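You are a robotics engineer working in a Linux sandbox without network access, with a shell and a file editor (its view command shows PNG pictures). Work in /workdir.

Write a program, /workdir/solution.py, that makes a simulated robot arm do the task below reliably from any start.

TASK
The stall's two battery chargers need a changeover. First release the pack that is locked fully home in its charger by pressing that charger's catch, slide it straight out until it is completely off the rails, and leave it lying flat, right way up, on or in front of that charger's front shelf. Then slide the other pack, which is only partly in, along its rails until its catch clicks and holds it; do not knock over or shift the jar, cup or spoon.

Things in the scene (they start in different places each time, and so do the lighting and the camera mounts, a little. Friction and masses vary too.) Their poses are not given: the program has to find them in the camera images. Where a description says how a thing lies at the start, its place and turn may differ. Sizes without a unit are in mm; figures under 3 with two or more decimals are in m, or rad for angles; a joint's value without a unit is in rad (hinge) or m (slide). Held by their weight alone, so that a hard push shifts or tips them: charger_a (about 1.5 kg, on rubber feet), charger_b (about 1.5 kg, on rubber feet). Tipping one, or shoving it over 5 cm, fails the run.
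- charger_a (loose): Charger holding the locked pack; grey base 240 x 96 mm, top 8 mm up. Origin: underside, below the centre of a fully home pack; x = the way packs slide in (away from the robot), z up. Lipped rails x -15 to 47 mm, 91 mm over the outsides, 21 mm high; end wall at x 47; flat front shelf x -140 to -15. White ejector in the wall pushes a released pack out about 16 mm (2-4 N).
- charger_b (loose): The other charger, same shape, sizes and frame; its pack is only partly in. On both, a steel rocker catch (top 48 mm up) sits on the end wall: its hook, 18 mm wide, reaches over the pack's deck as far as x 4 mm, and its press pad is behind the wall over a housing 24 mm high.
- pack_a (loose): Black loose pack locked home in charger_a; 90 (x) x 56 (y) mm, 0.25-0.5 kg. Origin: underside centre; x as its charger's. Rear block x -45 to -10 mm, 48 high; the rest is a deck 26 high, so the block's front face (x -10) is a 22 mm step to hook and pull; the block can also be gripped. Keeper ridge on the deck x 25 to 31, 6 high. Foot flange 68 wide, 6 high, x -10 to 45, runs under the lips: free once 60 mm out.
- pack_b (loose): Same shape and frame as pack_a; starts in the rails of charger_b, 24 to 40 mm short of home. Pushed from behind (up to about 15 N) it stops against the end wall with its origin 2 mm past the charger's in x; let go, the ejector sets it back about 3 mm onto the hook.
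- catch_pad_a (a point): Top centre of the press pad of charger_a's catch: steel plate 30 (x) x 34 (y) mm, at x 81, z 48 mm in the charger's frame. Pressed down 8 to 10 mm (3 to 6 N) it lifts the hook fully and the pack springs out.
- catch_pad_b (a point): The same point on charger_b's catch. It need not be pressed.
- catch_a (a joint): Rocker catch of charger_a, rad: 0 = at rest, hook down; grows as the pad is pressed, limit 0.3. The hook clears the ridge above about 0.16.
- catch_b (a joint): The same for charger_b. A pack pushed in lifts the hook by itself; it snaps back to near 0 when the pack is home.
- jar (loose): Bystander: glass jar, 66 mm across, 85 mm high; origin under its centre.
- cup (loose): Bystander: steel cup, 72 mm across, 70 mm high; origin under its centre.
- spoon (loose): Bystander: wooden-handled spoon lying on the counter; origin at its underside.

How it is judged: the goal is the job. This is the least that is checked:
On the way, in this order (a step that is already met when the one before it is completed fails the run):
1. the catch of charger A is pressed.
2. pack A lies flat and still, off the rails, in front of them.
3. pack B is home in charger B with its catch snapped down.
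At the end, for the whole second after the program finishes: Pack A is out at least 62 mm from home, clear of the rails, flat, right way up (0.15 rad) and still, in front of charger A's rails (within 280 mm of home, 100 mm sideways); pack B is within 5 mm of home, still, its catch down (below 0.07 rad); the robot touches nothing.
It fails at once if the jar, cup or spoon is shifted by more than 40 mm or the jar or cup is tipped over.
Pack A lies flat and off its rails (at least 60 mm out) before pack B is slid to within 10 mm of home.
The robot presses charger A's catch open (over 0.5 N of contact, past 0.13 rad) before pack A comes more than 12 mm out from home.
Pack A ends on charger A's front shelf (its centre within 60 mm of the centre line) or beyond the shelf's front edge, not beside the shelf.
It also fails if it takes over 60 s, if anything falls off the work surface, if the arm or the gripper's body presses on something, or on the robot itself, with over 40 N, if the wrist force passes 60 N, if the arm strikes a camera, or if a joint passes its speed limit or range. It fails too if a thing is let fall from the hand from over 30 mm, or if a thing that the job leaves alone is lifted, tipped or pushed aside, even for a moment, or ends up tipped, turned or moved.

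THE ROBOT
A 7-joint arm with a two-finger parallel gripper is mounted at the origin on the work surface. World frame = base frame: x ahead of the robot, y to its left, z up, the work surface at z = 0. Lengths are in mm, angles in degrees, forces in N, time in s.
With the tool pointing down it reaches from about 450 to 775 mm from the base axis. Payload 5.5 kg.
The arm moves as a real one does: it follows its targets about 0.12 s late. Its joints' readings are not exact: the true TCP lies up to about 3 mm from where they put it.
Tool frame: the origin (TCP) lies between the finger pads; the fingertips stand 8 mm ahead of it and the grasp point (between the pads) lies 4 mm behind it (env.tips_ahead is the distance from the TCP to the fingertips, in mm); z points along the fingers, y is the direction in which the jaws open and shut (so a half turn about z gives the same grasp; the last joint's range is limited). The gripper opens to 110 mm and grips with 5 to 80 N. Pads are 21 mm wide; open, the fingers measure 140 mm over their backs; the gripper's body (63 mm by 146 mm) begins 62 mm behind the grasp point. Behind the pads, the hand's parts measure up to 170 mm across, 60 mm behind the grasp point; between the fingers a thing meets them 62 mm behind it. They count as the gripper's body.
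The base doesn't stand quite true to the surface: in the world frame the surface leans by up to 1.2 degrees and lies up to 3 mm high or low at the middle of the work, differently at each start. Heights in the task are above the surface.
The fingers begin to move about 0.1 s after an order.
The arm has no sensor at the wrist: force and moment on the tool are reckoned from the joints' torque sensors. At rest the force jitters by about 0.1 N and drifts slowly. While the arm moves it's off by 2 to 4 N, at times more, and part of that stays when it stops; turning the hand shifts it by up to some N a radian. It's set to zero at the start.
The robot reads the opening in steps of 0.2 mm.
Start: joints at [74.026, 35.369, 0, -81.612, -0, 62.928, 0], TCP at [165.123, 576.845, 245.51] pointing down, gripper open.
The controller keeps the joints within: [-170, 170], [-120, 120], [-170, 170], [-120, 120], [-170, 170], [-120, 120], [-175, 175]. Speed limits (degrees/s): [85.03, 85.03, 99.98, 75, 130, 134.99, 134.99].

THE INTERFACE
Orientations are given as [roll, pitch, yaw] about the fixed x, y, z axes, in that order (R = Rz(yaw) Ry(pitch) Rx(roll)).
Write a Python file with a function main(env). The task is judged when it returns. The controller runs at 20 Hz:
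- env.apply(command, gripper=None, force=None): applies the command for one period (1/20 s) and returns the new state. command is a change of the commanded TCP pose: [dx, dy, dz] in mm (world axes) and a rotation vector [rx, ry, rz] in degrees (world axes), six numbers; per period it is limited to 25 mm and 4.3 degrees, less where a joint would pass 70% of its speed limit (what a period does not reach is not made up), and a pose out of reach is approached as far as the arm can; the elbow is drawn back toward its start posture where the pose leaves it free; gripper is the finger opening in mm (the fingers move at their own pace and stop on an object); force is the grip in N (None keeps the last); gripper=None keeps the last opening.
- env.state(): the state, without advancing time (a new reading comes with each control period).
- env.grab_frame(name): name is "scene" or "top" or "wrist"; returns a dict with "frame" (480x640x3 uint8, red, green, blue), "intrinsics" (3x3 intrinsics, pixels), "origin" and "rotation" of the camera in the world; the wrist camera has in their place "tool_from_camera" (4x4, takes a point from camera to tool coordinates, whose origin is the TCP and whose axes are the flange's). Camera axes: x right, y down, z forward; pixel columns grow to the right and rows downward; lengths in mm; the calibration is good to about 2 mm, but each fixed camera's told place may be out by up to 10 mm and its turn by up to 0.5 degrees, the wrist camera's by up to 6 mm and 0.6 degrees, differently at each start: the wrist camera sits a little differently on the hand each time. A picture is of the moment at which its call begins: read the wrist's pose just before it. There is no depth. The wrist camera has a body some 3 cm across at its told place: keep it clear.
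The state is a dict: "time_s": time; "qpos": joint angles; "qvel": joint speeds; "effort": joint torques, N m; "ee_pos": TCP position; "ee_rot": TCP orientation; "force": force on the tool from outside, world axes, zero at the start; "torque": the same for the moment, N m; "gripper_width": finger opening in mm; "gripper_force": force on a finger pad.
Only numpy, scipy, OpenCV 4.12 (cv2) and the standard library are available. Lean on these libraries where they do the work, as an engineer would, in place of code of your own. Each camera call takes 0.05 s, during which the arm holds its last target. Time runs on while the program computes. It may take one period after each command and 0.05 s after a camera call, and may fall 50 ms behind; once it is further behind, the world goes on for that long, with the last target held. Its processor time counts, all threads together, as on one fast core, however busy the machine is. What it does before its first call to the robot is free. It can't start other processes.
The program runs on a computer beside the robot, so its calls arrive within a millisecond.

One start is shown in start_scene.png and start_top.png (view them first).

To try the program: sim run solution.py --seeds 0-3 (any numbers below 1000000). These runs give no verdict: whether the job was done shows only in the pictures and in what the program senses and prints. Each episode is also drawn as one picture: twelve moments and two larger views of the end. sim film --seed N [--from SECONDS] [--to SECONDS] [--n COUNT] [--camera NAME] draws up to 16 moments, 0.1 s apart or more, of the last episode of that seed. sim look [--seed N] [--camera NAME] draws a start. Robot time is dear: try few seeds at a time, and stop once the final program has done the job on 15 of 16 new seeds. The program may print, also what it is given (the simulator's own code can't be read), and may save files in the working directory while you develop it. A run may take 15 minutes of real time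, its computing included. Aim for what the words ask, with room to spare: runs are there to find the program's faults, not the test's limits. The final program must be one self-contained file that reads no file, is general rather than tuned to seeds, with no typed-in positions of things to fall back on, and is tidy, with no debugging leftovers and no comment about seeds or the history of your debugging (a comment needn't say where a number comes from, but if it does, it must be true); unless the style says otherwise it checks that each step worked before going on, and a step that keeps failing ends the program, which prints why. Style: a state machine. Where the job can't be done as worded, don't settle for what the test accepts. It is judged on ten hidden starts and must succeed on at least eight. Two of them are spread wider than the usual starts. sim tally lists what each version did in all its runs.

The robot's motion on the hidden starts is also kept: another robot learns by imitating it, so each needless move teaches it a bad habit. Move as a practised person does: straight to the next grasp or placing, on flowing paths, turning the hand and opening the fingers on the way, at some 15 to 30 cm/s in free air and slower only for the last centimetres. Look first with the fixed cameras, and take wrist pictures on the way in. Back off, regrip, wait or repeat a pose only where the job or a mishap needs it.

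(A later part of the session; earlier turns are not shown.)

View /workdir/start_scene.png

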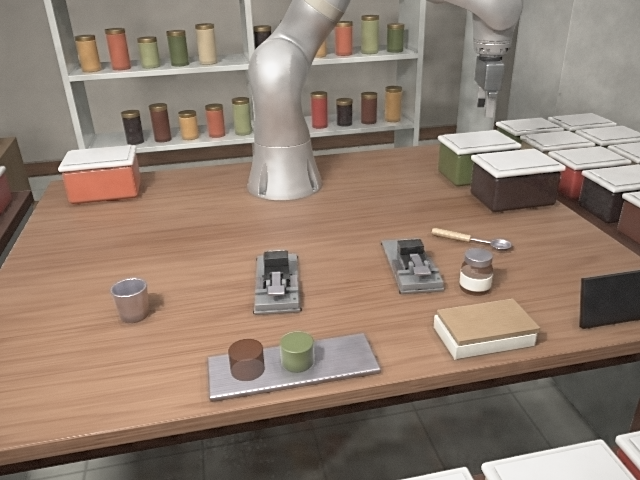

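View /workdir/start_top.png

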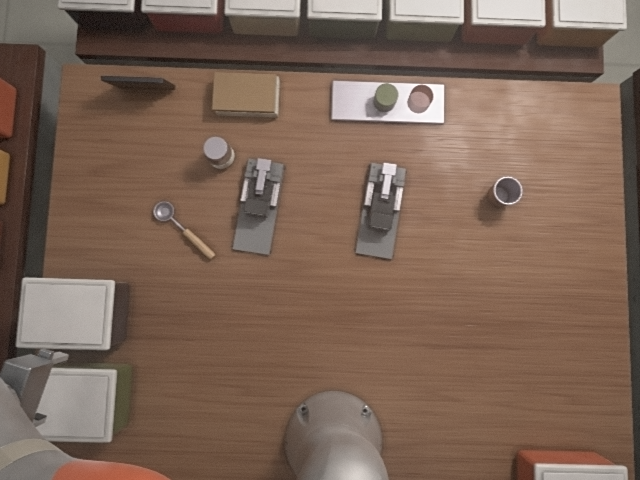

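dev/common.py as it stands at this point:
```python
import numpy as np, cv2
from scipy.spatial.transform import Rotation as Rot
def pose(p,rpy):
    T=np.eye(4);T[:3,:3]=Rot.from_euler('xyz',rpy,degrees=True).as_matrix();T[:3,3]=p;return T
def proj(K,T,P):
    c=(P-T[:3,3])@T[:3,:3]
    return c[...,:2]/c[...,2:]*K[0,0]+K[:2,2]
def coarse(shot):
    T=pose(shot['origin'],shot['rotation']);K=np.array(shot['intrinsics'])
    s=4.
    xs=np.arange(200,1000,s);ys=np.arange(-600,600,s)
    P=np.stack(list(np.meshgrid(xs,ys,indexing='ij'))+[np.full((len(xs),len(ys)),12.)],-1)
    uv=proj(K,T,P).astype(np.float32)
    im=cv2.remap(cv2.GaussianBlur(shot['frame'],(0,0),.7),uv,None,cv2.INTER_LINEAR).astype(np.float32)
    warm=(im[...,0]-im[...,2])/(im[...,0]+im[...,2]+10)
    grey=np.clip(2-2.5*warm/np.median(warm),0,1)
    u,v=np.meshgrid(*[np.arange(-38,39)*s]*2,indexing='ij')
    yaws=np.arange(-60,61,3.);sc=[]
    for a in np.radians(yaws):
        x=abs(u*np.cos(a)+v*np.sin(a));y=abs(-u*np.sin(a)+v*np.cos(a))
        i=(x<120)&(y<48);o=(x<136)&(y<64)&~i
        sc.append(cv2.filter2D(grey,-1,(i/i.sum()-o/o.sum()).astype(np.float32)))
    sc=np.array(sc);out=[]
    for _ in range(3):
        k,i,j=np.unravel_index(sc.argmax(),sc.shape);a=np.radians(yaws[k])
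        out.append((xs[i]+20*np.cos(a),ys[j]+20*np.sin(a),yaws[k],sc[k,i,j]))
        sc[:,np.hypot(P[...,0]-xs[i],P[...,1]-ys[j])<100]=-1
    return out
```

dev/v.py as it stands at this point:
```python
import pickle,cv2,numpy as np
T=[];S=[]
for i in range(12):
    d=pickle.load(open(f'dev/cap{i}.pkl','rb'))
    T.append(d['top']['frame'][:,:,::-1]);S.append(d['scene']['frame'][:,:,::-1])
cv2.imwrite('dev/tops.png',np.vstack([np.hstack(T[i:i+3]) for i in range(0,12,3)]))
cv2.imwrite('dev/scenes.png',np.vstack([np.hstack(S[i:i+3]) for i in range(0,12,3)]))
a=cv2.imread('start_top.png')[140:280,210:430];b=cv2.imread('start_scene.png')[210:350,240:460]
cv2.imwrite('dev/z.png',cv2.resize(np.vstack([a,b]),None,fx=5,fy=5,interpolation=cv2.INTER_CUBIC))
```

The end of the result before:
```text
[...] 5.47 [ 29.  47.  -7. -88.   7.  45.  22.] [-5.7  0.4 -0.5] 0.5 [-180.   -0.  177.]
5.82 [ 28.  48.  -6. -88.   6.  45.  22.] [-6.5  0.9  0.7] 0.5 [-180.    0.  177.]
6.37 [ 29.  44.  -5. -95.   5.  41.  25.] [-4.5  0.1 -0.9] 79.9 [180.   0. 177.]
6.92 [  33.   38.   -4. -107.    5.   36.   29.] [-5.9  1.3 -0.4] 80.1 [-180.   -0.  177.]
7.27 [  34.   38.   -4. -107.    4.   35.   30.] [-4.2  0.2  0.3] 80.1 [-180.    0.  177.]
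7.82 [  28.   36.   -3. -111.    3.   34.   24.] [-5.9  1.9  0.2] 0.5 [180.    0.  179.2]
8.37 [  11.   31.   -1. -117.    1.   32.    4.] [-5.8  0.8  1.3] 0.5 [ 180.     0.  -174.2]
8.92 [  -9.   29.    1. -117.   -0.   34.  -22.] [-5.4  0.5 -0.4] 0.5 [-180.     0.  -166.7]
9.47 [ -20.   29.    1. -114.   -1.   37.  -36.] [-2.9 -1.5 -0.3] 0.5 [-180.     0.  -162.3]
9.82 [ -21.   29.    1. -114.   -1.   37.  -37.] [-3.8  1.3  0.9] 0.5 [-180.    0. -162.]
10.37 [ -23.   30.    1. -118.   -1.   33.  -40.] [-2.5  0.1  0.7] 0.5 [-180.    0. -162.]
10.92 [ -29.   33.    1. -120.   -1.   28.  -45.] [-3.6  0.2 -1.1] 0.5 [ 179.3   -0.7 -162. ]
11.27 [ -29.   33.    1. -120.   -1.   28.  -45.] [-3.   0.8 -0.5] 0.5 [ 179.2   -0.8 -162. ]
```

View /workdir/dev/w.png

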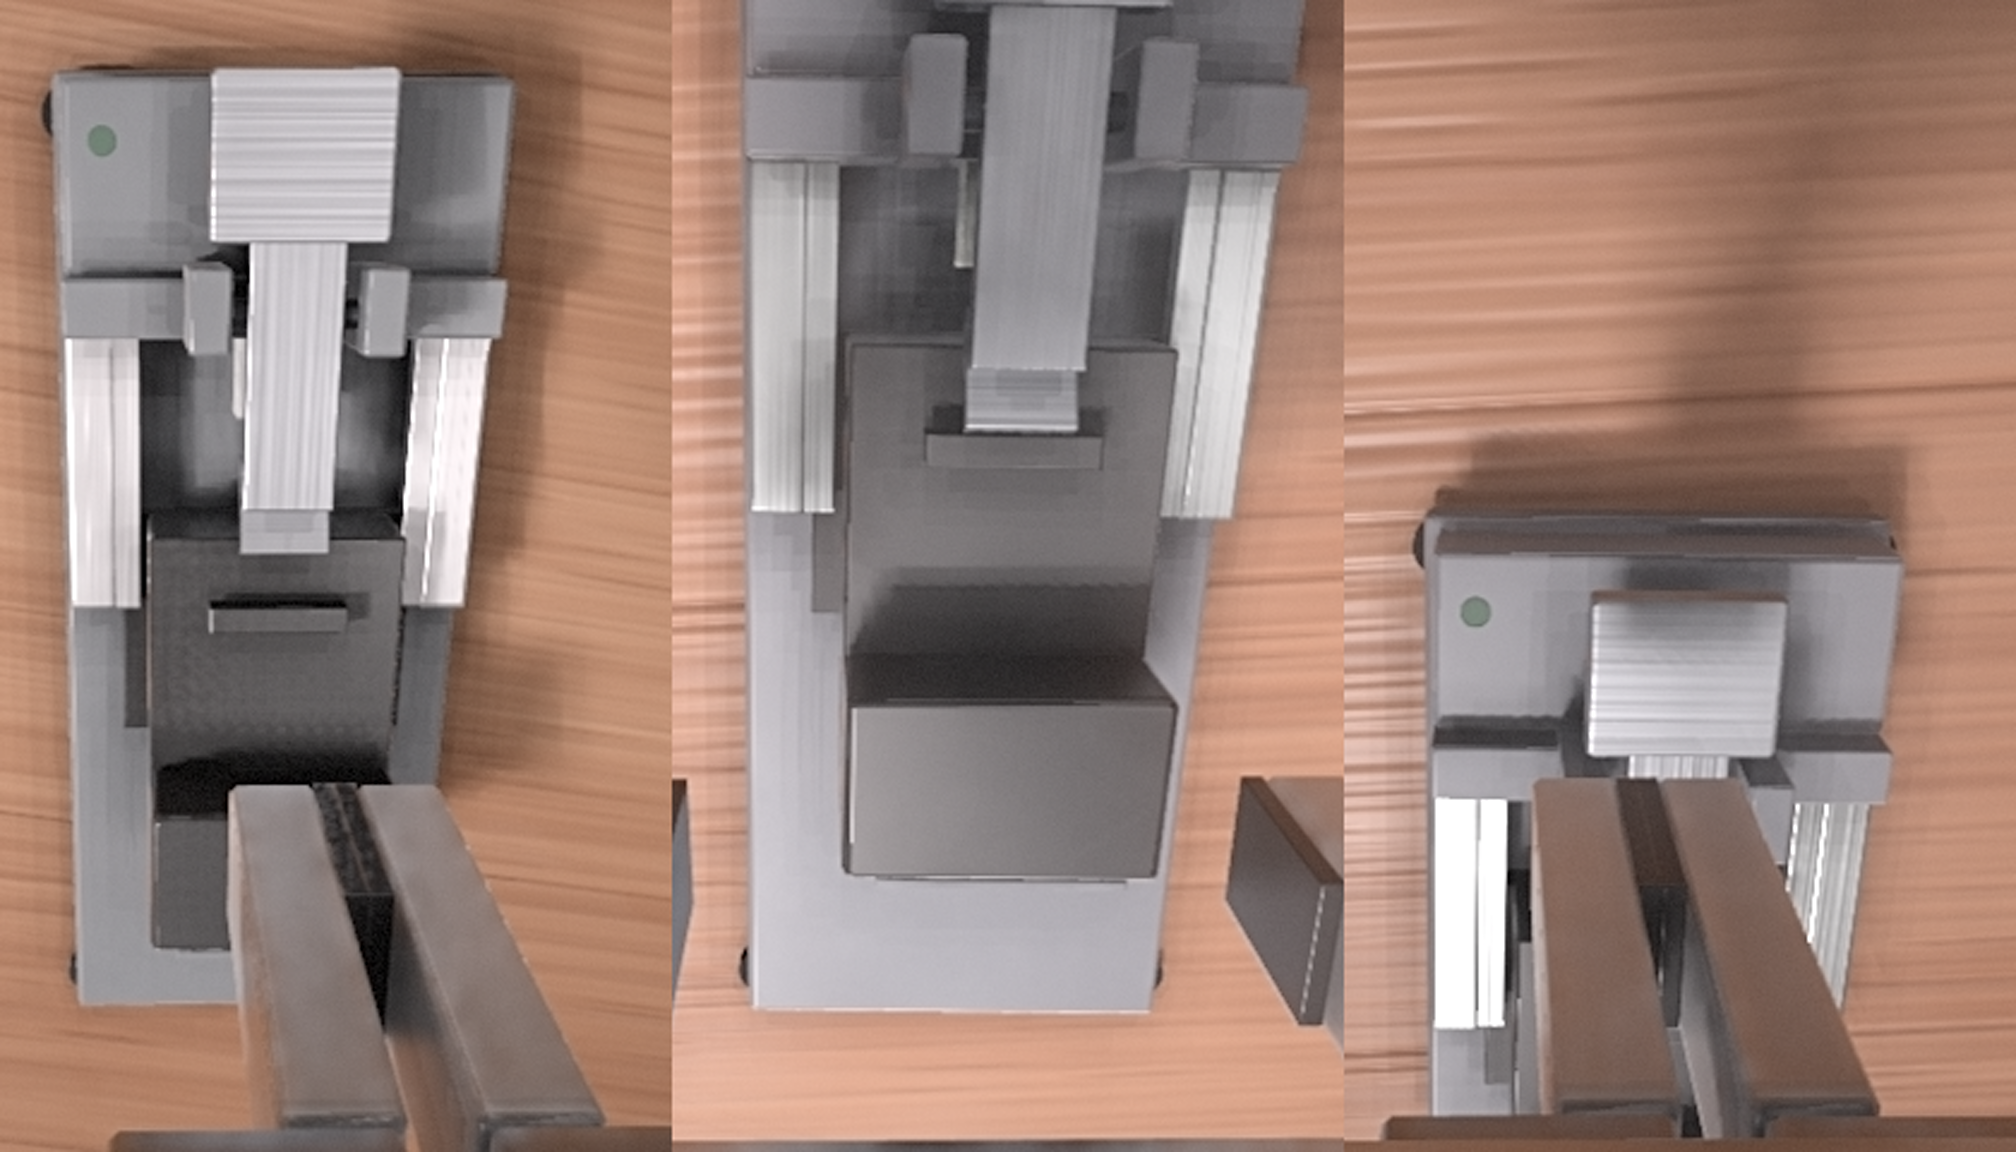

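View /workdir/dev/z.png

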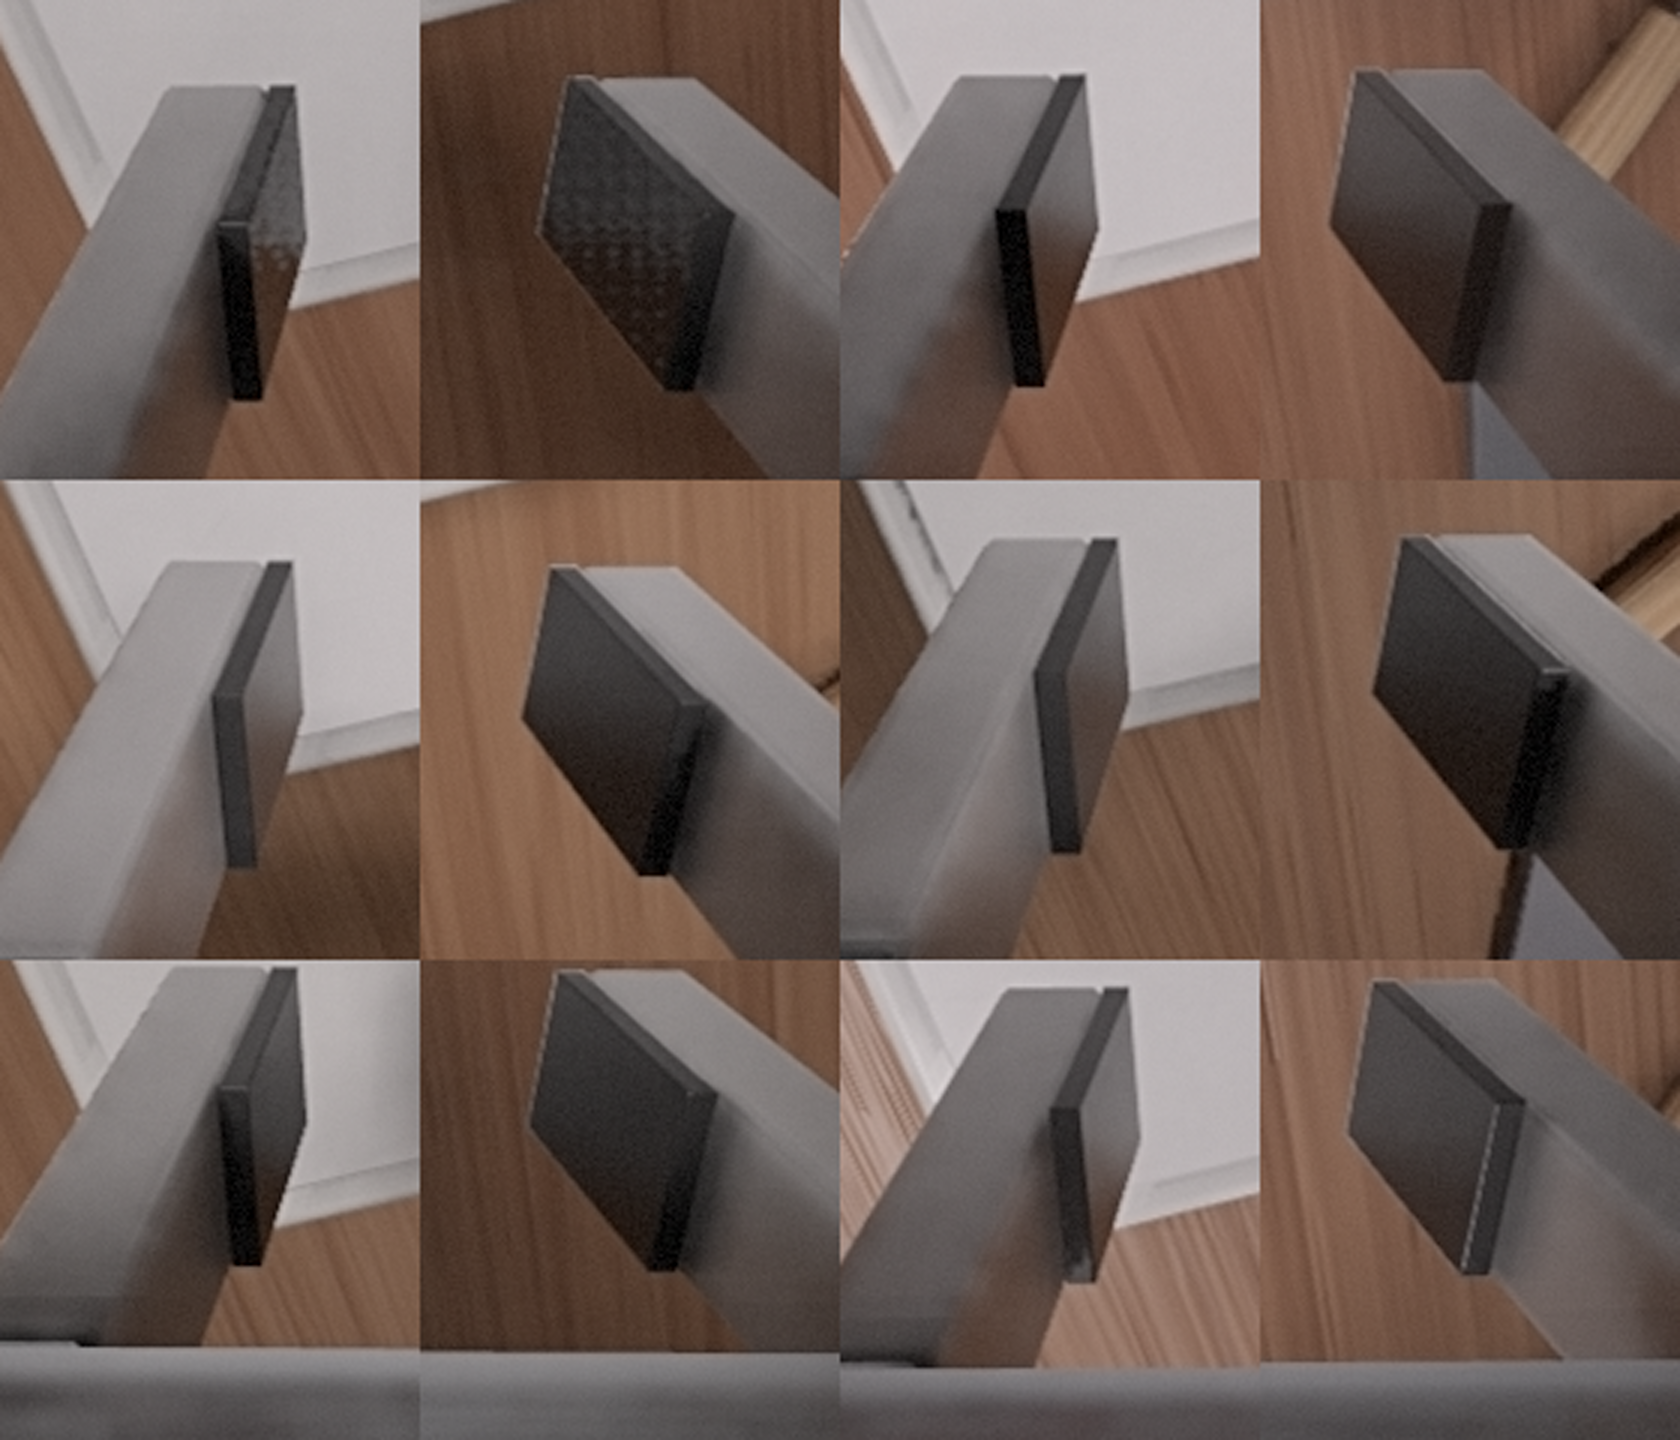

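```bash
cd /workdir/dev; cat > vis.py <<'E'
import itertools
import cv2
import numpy as np
from scipy.spatial.transform import Rotation

def mirrored(*boxes):
    return [b for x0, x1, y0, y1, z0, z1 in boxes
            for b in ((x0, x1, y0, y1, z0, z1), (x0, x1, -y1, -y0, z0, z1))]

CHARGER = np.array([(-140,100,-48,48,2,8),(47,57,-45.5,45.5,8,32),(57,99,-45.5,45.5,8,24)]
   +mirrored((-15,47,30,45.5,8,21),(45,61,12,20,32,47)),float)
CATCH = np.array([(66,96,-17,17,44,48),(14,66,-9,9,44,48)],float)
PACK = np.array([(-45,-10,-28,28,8,56),(-10,45,-28,28,8,34),(25,31,-15,15,34,40),(-10,45,-34,34,8,14)],float)
def fingers(w):
    h=w/2
    return np.array(mirrored((-10.5,10.5,h,h+3,-16,8),(-10.5,10.5,h+3,h+15,-50,8)))

def transform(position=(0,0,0), rotvec=(0,0,0)):
    T=np.eye(4);T[:3,:3]=cv2.Rodrigues(np.array(rotvec,float))[0];T[:3,3]=position;return T
def pose_from_rpy(p,rpy): return transform(p,Rotation.from_euler('xyz',rpy,degrees=True).as_rotvec())
def apply(T,p): return np.asarray(p,float)@T[:3,:3].T+T[:3,3]
inv=np.linalg.inv

def edge_points(boxes, step):
    P,D,I=[],[],[]
    for n,box in enumerate(boxes.reshape(-1,3,2)):
        for axis in range(3):
            a,b=(axis+1)%3,(axis+2)%3
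            lo,hi=box[axis];count=int((hi-lo)/step)
            for i,j in itertools.product((0,1),(0,1)):
                for k in range(count):
                    p=[0,0,0];p[axis]=lo+(k+.5)*(hi-lo)/count;p[a]=box[a,i];p[b]=box[b,j]
                    P.append(p);D.append(axis);I.append((n*6+a*2+i,n*6+b*2+j))
    return np.array(P),np.eye(3)[D],np.array(I)

def hidden(points, eye, boxes, grow=-0.3):
    ray=(eye-points)[:,None]+1e-9
    a=(boxes[:,0::2]-grow-points[:,None])/ray
    b=(boxes[:,1::2]+grow-points[:,None])/ray
    return (np.maximum(a,b).min(2)>np.maximum(np.minimum(a,b).max(2),0)).any(1)

class View:
    def __init__(s,shot,camera,tool=None,w=0):
        s.K=np.array(shot['intrinsics']);s.camera=camera;s.tool=tool;s.w=w;s.frame=shot['frame']
        log=cv2.LUT(shot['frame'],np.log(np.arange(256,dtype=np.float32)+30))
        s.image=cv2.transform(log,np.array([[1/3,1/3,1/3],[1.,0,-1.]]))
    def project(s,P):
        c=apply(inv(s.camera),P);return c[:,:2]/np.maximum(c[:,2:],1)*s.K[[0,1],[0,1]]+s.K[:2,2]
    def visible(s,pose,P,solids):
        W=apply(pose,P);uv=s.project(W)
        ok=((uv>4)&(uv<(635,475))).all(1)&~hidden(P,apply(inv(pose),s.camera[:3,3]),solids)
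        if s.tool is not None:
            t=inv(s.tool)
            ok&=~hidden(apply(t,W),apply(t,s.camera[:3,3]),np.vstack([fingers(s.w),(-14,14,-85,85,-70,-48)]),1.5)
        return ok
    def contrast(s,pose,P,D,reach,length):
        W=apply(pose,P);uv=s.project(W);along=s.project(W+D@pose[:3,:3].T)-uv
        n=along[:,::-1]*(1,-1)/(np.linalg.norm(along,axis=1,keepdims=True)+1e-9)
        g=(uv[:,None]+n[:,None]*np.arange(-reach-1,reach+2)[:,None]).astype(np.float32)
        prof=sum(cv2.remap(s.image,g+(along[:,None]*length*k).astype(np.float32),None,cv2.INTER_LINEAR,borderMode=cv2.BORDER_REPLICATE) for k in (-.4,-.2,0,.2,.4))/5
        return uv,n,np.linalg.norm(prof[:,2:]-prof[:,:-2],axis=2)
    def match(s,pose,P,D,reach,length):
        uv,n,c=s.contrast(pose,P,D,reach+1,length)
        off=np.arange(-reach,reach+1);m=c[:,1:-1]
        sc=np.sqrt(m)*(m>=c[:,:-2])*(m>=c[:,2:])*np.exp(-(off/reach)**2)
        k=sc.argmax(1);i=np.arange(len(k));a,b,d=c[i,k],c[i,k+1],c[i,k+2]
        r=off[k]+np.clip(.5*(d-a)/(2*b-a-d+1e-6),-.5,.5)
        return uv,n,r,np.clip((b-.03)/.12,0,1)*(sc[i,k]>0)
    def shift(s,pose,P,D,reach,length):
        uv,n,c=s.contrast(pose,P,D,int(reach*1.5),length)
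        c=cv2.GaussianBlur(np.minimum(c,.3),(7,1),1.5)
        d=np.mgrid[-reach:reach+1:2,-reach:reach+1:2].reshape(2,-1)
        k=np.rint(n@d).astype(int)+int(reach*1.5)
        best=d[:,np.take_along_axis(c,k,1).sum(0).argmax()]
        depth=apply(inv(s.camera)@pose,P)[:,2].mean()
        return transform(s.camera[:3,:2]@best*depth/s.K[0,0])@pose
    def fit(s,pose,P,D,sigma,reaches,length):
        x=np.zeros(6);prior=np.diag(1/np.array(sigma,float)**2);T=pose
        for reach in reaches:
            uv,n,r,q=s.match(T,P,D,reach,length)
            J=np.stack([((s.project(apply(T@transform(e[:3],e[3:]),P))-uv)*n).sum(1) for e in np.eye(6)*1e-4],1)/1e-4
            dx=np.zeros(6)
            for scale in (reach,reach/2,reach/4,reach/4):
                w=q/(1+((r-J@dx)/scale)**2)**2/4
                dx=np.linalg.solve(J.T@(J*w[:,None])+prior,J.T@(w*r)-prior@x)
            x+=dx;T=pose@transform(x[:3],x[3:])
        s.last=(J,r-J@dx,w,uv,n)
        return T,np.mean((abs(r-J@dx)<1)&(q>.2))
def draw(v,pose,P,im=None,z=2,col=(0,255,0)):
    if im is None: im=cv2.resize(v.frame[...,::-1],None,fx=z,fy=z,interpolation=cv2.INTER_CUBIC)
    for p in v.project(apply(pose,P)): cv2.circle(im,tuple(np.rint(((p+.5)*z-.5)*8).astype(int).tolist()),10,col,-1,cv2.LINE_AA,3)
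    return im
def show(T): return np.round(np.r_[T[:3,3],Rotation.from_matrix(T[:3,:3]).as_euler('xyz',degrees=True)],2)
E
cat > t2.py <<'E'
from vis import *
import pickle
np.set_printoptions(suppress=True,linewidth=150,precision=2)
def mount(f,w,B=None):
    v=View(f,np.array(f['tool_from_camera']))
    if B is None:B=fingers(w)
    P,D,I=edge_points(B,3);ok=v.visible(np.eye(4),P,B)&(P[:,2]>-45);P,D,I=P[ok],D[ok],I[ok]
    T=v.shift(np.eye(4),P,D,24,3)
    T,q=v.fit(T,P,D,[4]*3+[.006]*3,(8,5,3,2,2),3)
    return inv(T)@v.camera,q,v,T,P,I
if __name__=='__main__':
  I=[]
  for i in range(12):
    d=pickle.load(open(f'cap{i}.pkl','rb'))
    M,q,v,T,P,_=mount(d['wrist'],110);print(show(T),round(q,2),d['state']['gripper_width'],M[:3,3]-v.camera[:3,3])
    im=draw(v,T,P,z=3);I.append(np.hstack([im[900:1380,390:810],im[900:1380,1500:]]))
  cv2.imwrite('z.png',np.vstack([np.hstack(I[i:i+2]) for i in (0,2,4)]))
E
python3 t2.py
```

View /workdir/dev/z.png

```text
[ 3.32 -2.44 -2.3  -0.15 -0.   -0.18] 0.54 110.594 [-3.41  2.5   2.37]
[ 2.48  3.58 -1.85 -0.07  0.01 -0.1 ] 0.67 110.594 [-2.49 -3.57  1.85]
[ 4.86 -1.04 -1.27 -0.07 -0.   -0.12] 0.61 110.594 [-4.92  1.01  1.3 ]
[-0.26 -0.56 -3.2  -0.06 -0.01 -0.08] 0.56 110.594 [0.21 0.58 3.24]
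[-3.62 -1.85 -0.08  0.07  0.04  0.05] 0.6 110.594 [3.73 1.77 0.  ]
[-0.82 -0.62  1.97 -0.04  0.   -0.13] 0.65 110.594 [ 0.77  0.53 -1.95]
[ 0.19 -2.23 -4.16 -0.13  0.01 -0.24] 0.61 110.594 [-0.26  2.16  4.2 ]
[ 0.12  1.16 -2.61 -0.05  0.01 -0.12] 0.62 110.594 [-0.15 -1.22  2.62]
[ 1.89  1.78 -1.96  0.04  0.02 -0.03] 0.61 110.594 [-1.86 -1.92  1.92]
[-0.01 -2.88 -2.37 -0.01 -0.01 -0.  ] 0.64 110.594 [-0.03  2.91  2.4 ]
[ 5.1  -2.06 -1.51  0.02 -0.   -0.02] 0.65 110.594 [-5.12  1.98  1.51]
[ 3.86  3.34 -0.07 -0.08 -0.01 -0.15] 0.72 110.594 [-3.93 -3.39  0.11]
```

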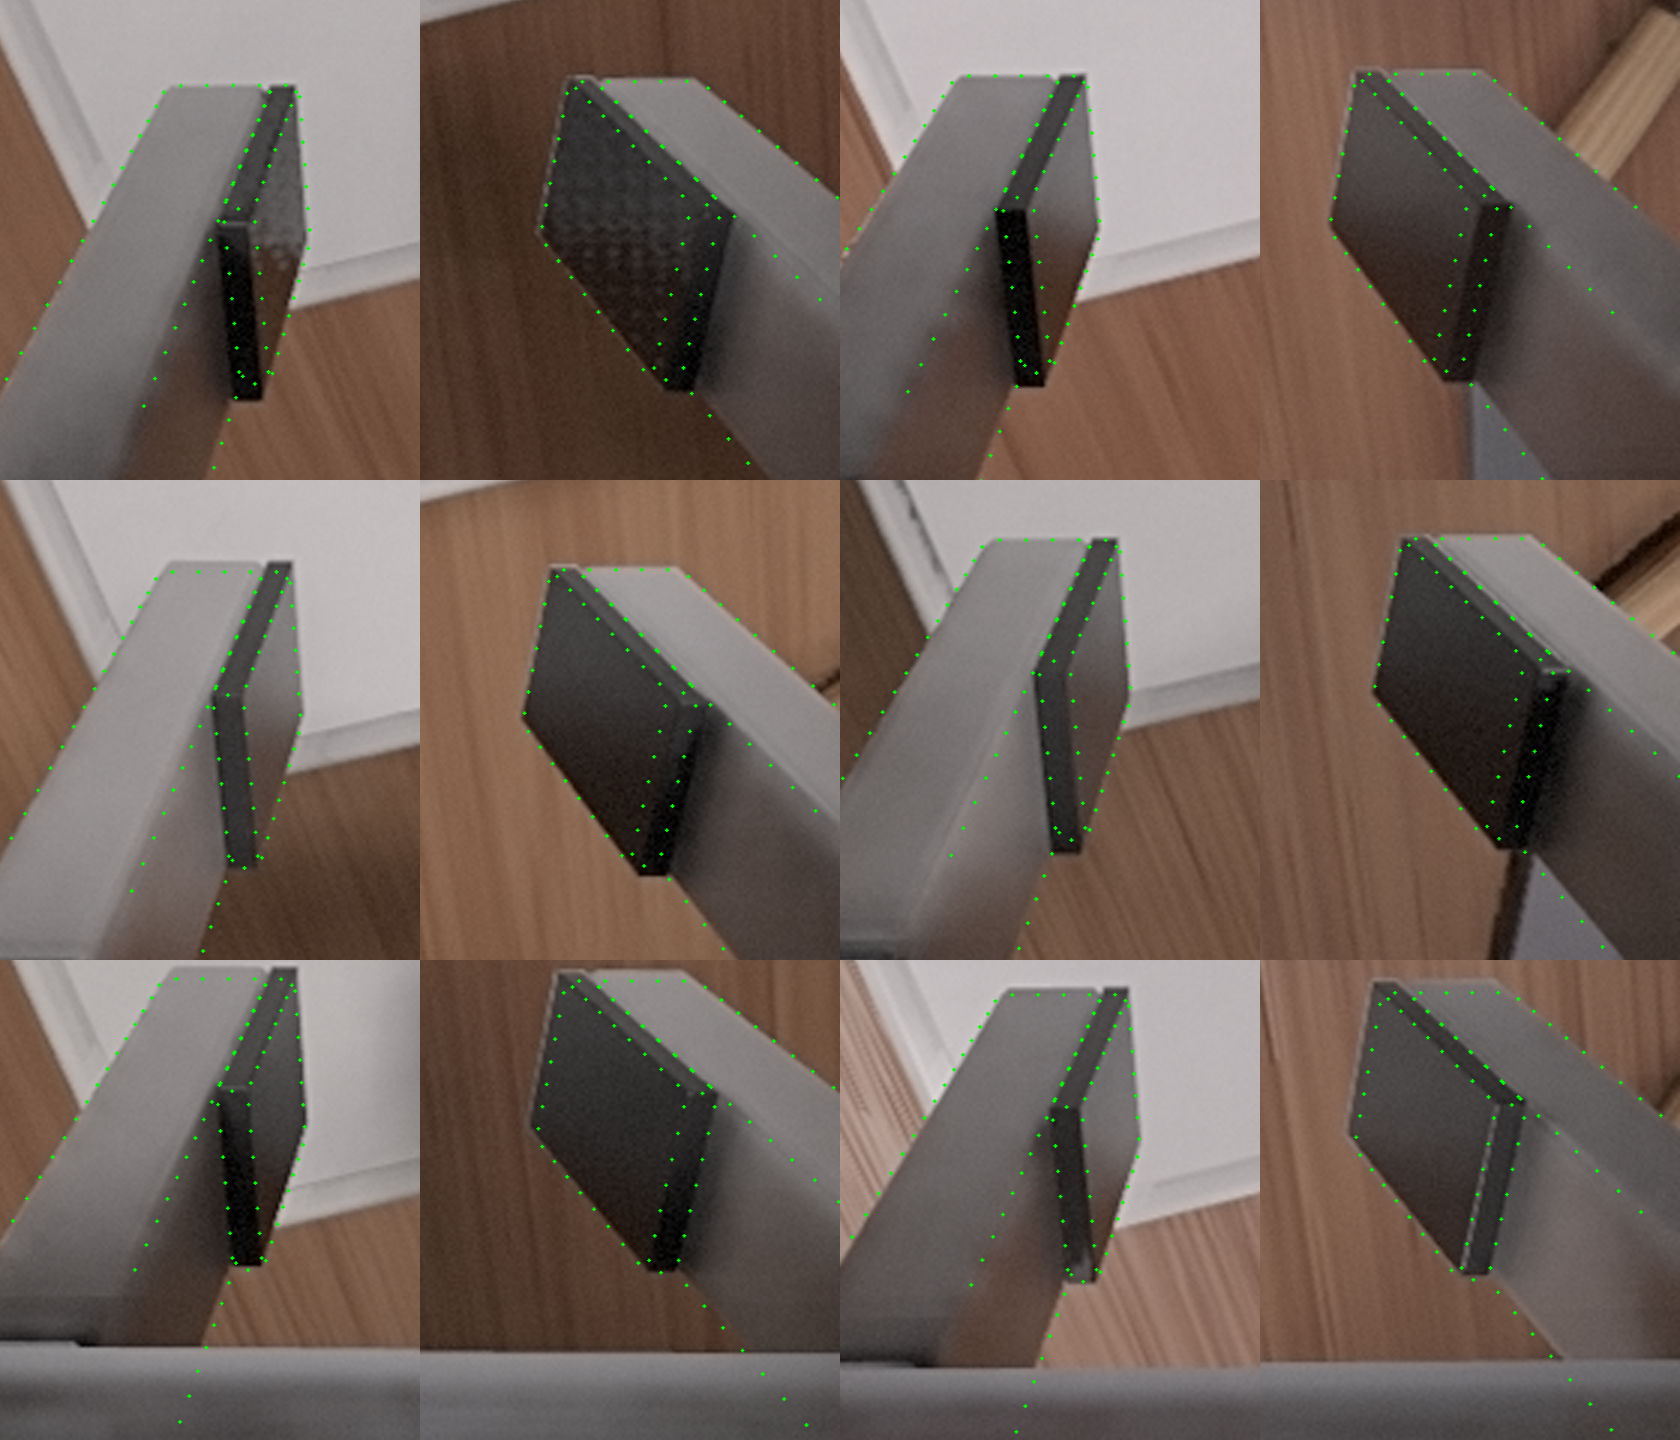

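```bash
cd /workdir/dev; cat > t3.py <<'E'
from t2 import *
F=[pickle.load(open(f'cap{i}.pkl','rb'))['wrist'] for i in range(12)]
def mk(p):
    h=55
    return np.array(mirrored((-p[0],p[0],h,h+p[1],-p[2],8),(-p[3],p[3],h+p[1],h+p[4],-50,p[5])))
p=np.array([10.5,3,18,10,15,8])
f=lambda p:np.mean([mount(x,110,mk(p))[1] for x in F])
b=f(p)
for st in (1,.5,.25):
  for k in range(6):
    for s in (-st,st):
        q=p.copy();q[k]+=s;c=f(q)
        if c>b+.002:p,b=q,c
  print(p,b)
for x in F:
    M,q,v,T,P,_=mount(x,110,mk(p));print(show(T),round(q,2))
E
python3 t3.py
```

```text
[10.5  3.  19.  10.  15.   8. ] 0.7866300366300366
[10.  3. 19. 10. 15.  8.] 0.8167613636363638
[10.25  3.   19.   10.   15.    8.  ] 0.837121212121212
[ 2.93 -2.32 -1.5  -0.19  0.01 -0.27] 0.78
[ 2.19  3.63 -1.08 -0.09  0.04 -0.18] 0.85
[ 4.43 -1.18  0.35  0.07 -0.02  0.11] 0.82
[-0.61 -0.57 -2.28 -0.14  0.   -0.15] 0.82
[-4.06 -1.8   2.81  0.05  0.02  0.04] 0.86
[-1.15 -0.61  4.12 -0.08  0.01 -0.18] 0.81
[-0.17 -2.22 -4.18 -0.11  0.01 -0.23] 0.91
[-0.25  1.19 -1.55 -0.09  0.04 -0.24] 0.81
[ 1.5   1.81 -1.7   0.06  0.02  0.03] 0.8
[-0.31 -2.79 -1.62 -0.03 -0.03 -0.1 ] 0.81
[ 4.74 -2.06  1.39  0.08 -0.02 -0.01] 0.89
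[ 3.52  3.37  2.78 -0.09  0.04 -0.18] 0.88
```

```bash
cd /workdir/dev; sed -i 's/(-10.5,10.5,h,h+3,-16,8),(-10.5,10.5,h+3,h+15,-50,8)/(-10.4,10.4,h,h+3,-19,8),(-10,10,h+3,h+15,-50,8)/' vis.py
cat > t4.py <<'E'
from t2 import *
from common import coarse
import time
B=np.vstack([CHARGER,CATCH])
def run(B,verbose):
  out=[];ims=[]
  P0,D0,I0=edge_points(B,6)
  for w,outs in ((0,(0,38)),(1,(29,0))):
    r=pickle.load(open(f'w{w}.pkl','rb'));c=sorted(coarse(r[0]['top'])[:2],key=lambda c:-c[1]);r=r[1:]
    M=mount(r[0][1],110)[0]
    for ci,idx in ((0,(5,6,7,8,9,10,11,12,13,14)),(1,(17,18,19,20,21,22))):
      T=transform([*c[ci][:2],0],[0,0,np.radians(c[ci][2])])
      if verbose:print('init',show(T))
      for n,i in enumerate(idx):
        s,f=r[i];t=time.process_time();tool=pose_from_rpy(s['ee_pos'],s['ee_rot']);v=View(f,tool@M,tool,s['gripper_width'])
        pk=PACK.copy();pk[:,:2]-=outs[ci]
        ok=v.visible(T,P0,np.vstack([B,pk]));P,D,I=P0[ok],D0[ok],I0[ok]
        if ok.sum()<40:continue
        if n<2:T=v.shift(T,P,D,36,6)
        T,q=v.fit(T,P,D,[6]*3+[.012,.012,.03],(8,5,3,2,2),6)
        if verbose:print(i,show(T),round(q,2),ok.sum(),round(time.process_time()-t,3))
        out.append((v,T,P,D,I))
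        if i in (8,14,19):ims.append(draw(v,T,P)[:,500:1100])
  return out,ims
if __name__=='__main__':
  out,ims=run(B,True)
  cv2.imwrite('z.png',np.vstack([np.hstack(ims[:3]),np.hstack(ims[3:])]))
  B0=B.copy()
  for it in range(5):
    out,ims=run(B,it==4);N=B.size;pr=np.full(B.shape,1/3.**2)
    pr[0,[0,1,2,3,5]]=100;pr[7,[0,1,2,3,5]]=100;pr[3:5,5]=100;pr=pr.ravel()
    H=np.diag(pr);g=-pr*(B-B0).ravel()
    for v,T,P,D,I in out:
        uv,n,r,q=v.match(T,P,D,6 if it<3 else 3,6);w=q/(1+(r/3)**2)
        J=np.zeros((len(P),N))
        for k in (0,1):
            e=np.eye(3)[I[:,k]%6//2]*.01
            J[np.arange(len(P)),I[:,k]]=((v.project(apply(T,P+e))-uv)*n).sum(1)/.01
        H+=J.T@(J*w[:,None]);g+=J.T@(w*r)
    B=B+np.linalg.solve(H,g).reshape(B.shape)
  print(B)
  cv2.imwrite('w.png',np.vstack([np.hstack(ims[:3]),np.hstack(ims[3:])]))
E
OPENBLAS_NUM_THREADS=1 python3 t4.py
```

View /workdir/dev/w.png

```text
init [583.02 237.82   0.     0.     0.   -18.  ]
5 [575.59 235.92   4.93   0.12   0.27 -19.68] 0.65 263 0.017
6 [576.62 236.85   5.59   0.31   0.41 -19.77] 0.74 340 0.019
7 [576.62 237.33   5.3    0.45   0.45 -19.92] 0.72 338 0.01
8 [576.69 237.37   5.13   0.51   0.49 -19.94] 0.67 338 0.01
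9 [576.67 237.09   5.66   0.62   0.53 -19.83] 0.65 296 0.011
10 [574.97 238.26   3.35   0.53   0.58 -20.94] 0.57 163 0.01
11 [574.71 238.05   3.     0.56   0.59 -20.95] 0.56 172 0.01
12 [576.01 236.9    6.23   0.74   0.52 -20.06] 0.51 255 0.011
13 [577.84 235.79   5.09   0.98   0.24 -20.13] 0.51 222 0.011
14 [577.53 235.97   5.34   1.27   0.31 -20.19] 0.64 210 0.011
init [ 559.75 -108.87    0.      0.      0.      9.  ]
17 [ 556.13 -109.75    1.18    0.3    -0.03    8.56] 0.55 307 0.027
18 [ 556.07 -109.93    0.8     0.56    0.32    8.45] 0.61 272 0.019
19 [ 556.29 -109.85    0.9     0.7     0.41    8.51] 0.58 273 0.011
20 [ 556.84 -110.19    1.73    0.76    0.28    8.56] 0.66 231 0.015
21 [ 556.68 -110.93    1.11    0.9     0.18    8.56] 0.91 85 0.012
22 [ 556.79 -110.9     1.19    1.01    0.12    8.57] 0.88 80 0.012
init [459.97 242.95   0.     0.     0.    -3.  ]
5 [468.25 230.57  -1.14   0.1    0.    -3.74] 0.57 312 0.016
6 [467.47 230.78  -3.16   0.24   0.13  -3.92] 0.69 360 0.019
7 [466.88 231.54  -0.56   0.2    0.45  -3.87] 0.63 351 0.011
8 [467.22 231.58  -0.08   0.21   0.82  -3.87] 0.71 349 0.011
9 [466.98 231.53   0.03   0.13   0.85  -3.87] 0.69 327 0.014
10 [466.84 231.64  -0.15   0.14   0.94  -4.11] 0.51 204 0.013
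11 [466.94 231.62  -0.22   0.11   0.91  -4.12] 0.51 189 0.012
12 [467.18 231.29   0.5    0.04   1.19  -4.03] 0.62 280 0.013
13 [468.04 230.83  -0.51   0.16   0.98  -4.23] 0.55 217 0.011
14 [467.29 230.56   0.91  -0.01   0.99  -3.86] 0.66 222 0.013
init [ 439.02 -145.82    0.      0.      0.     18.  ]
17 [ 449.88 -160.87   -1.02   -0.27    0.37   17.55] 0.48 314 0.032
18 [ 451.84 -159.51    1.37   -0.08    0.02   17.52] 0.74 313 0.019
19 [ 451.98 -159.52    1.66    0.03   -0.19   17.54] 0.78 296 0.01
20 [ 451.77 -159.9     1.78   -0.01   -0.17   17.51] 0.76 220 0.017
21 [ 450.76 -160.8     1.36   -0.05   -0.08   17.56] 0.85 84 0.01
22 [ 450.59 -160.97    1.15   -0.14    0.09   17.47] 0.9 78 0.011
init [583.02 237.82   0.     0.     0.   -18.  ]
5 [576.37 236.76   6.47   0.65  -0.03 -19.92] 0.83 262 0.016
6 [577.28 237.37   6.6    1.03   0.08 -19.87] 0.88 346 0.018
7 [577.91 237.62   7.47   1.1    0.01 -19.92] 0.86 345 0.011
8 [578.   237.67   7.43   1.19  -0.04 -19.9 ] 0.85 344 0.01
9 [577.84 237.39   7.09   1.14  -0.12 -19.85] 0.76 302 0.01
10 [576.98 236.25   5.05   1.05  -0.28 -19.49] 0.66 177 0.008
11 [576.66 236.26   4.72   1.12  -0.25 -19.48] 0.63 166 0.008
12 [577.45 236.92   6.54   1.45  -0.2  -19.87] 0.78 294 0.009
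13 [577.77 236.21   6.52   1.5   -0.38 -19.83] 0.83 260 0.009
14 [577.69 236.2    6.65   1.51  -0.3  -19.84] 0.84 241 0.009
init [ 559.75 -108.87    0.      0.      0.      9.  ]
17 [ 556.47 -109.13    2.71    0.5    -0.32    8.55] 0.74 307 0.016
18 [ 557.08 -109.03    3.57    0.8    -0.26    8.49] 0.79 298 0.016
19 [ 557.01 -109.13    3.29    0.82   -0.2     8.46] 0.8 301 0.009
20 [ 557.07 -109.67    3.4     0.84   -0.2     8.47] 0.8 280 0.01
21 [ 557.48 -110.49    3.82    0.92   -0.28    8.5 ] 0.96 78 0.007
22 [ 557.64 -110.44    3.93    1.     -0.33    8.51] 0.99 72 0.007
init [459.97 242.95   0.     0.     0.    -3.  ]
5 [467.55 230.69  -0.17   0.02   0.15  -3.81] 0.78 331 0.016
6 [467.74 231.62   0.57   0.25   0.34  -3.97] 0.84 353 0.017
7 [467.79 231.91   1.     0.32   0.5   -3.99] 0.79 357 0.011
8 [467.9  232.03   1.38   0.43   0.64  -3.96] 0.81 357 0.01
9 [467.86 231.99   1.     0.45   0.51  -3.98] 0.87 329 0.009
10 [467.54 232.14   1.5    0.62   0.65  -4.08] 0.77 209 0.008
11 [467.41 232.13   1.48   0.69   0.73  -4.07] 0.75 188 0.008
12 [467.56 231.76   1.16   0.61   0.64  -4.01] 0.8 309 0.009
13 [468.04 231.09   1.     0.54   0.39  -3.94] 0.79 275 0.009
14 [468.   231.26   1.86   0.63   0.71  -3.98] 0.82 272 0.01
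init [ 439.02 -145.82    0.      0.      0.     18.  ]
17 [ 450.03 -159.68    1.76   -0.14    0.38   17.61] 0.71 315 0.015
18 [ 450.63 -159.3     2.99    0.32    0.62   17.56] 0.86 329 0.015
19 [ 450.58 -159.36    3.05    0.48    0.67   17.6 ] 0.94 303 0.01
20 [ 450.53 -159.69    2.98    0.51    0.64   17.59] 0.88 227 0.009
21 [ 450.62 -160.53    2.81    0.34    0.66   17.5 ] 0.91 82 0.008
22 [ 450.9  -160.49    2.82    0.23    0.71   17.47] 0.97 72 0.007
[[-140.27   99.48  -47.74   47.3     3.94    7.48]
 [  46.23   58.14  -45.78   45.16   10.22   28.72]
 [  58.13   98.3   -43.6    46.41    6.37   27.82]
 [ -15.54   45.93   29.7    45.23    8.     20.98]
 [ -15.69   45.7   -45.87  -30.31   16.68   20.96]
 [  45.67   61.31   12.34   20.16   30.05   49.54]
 [  45.21   61.14  -20.89  -11.46   27.71   48.44]
 [  66.19   95.28  -16.77   16.35   47.2    47.62]
 [  14.73   66.39   -9.25    8.92   46.99   47.  ]]
```

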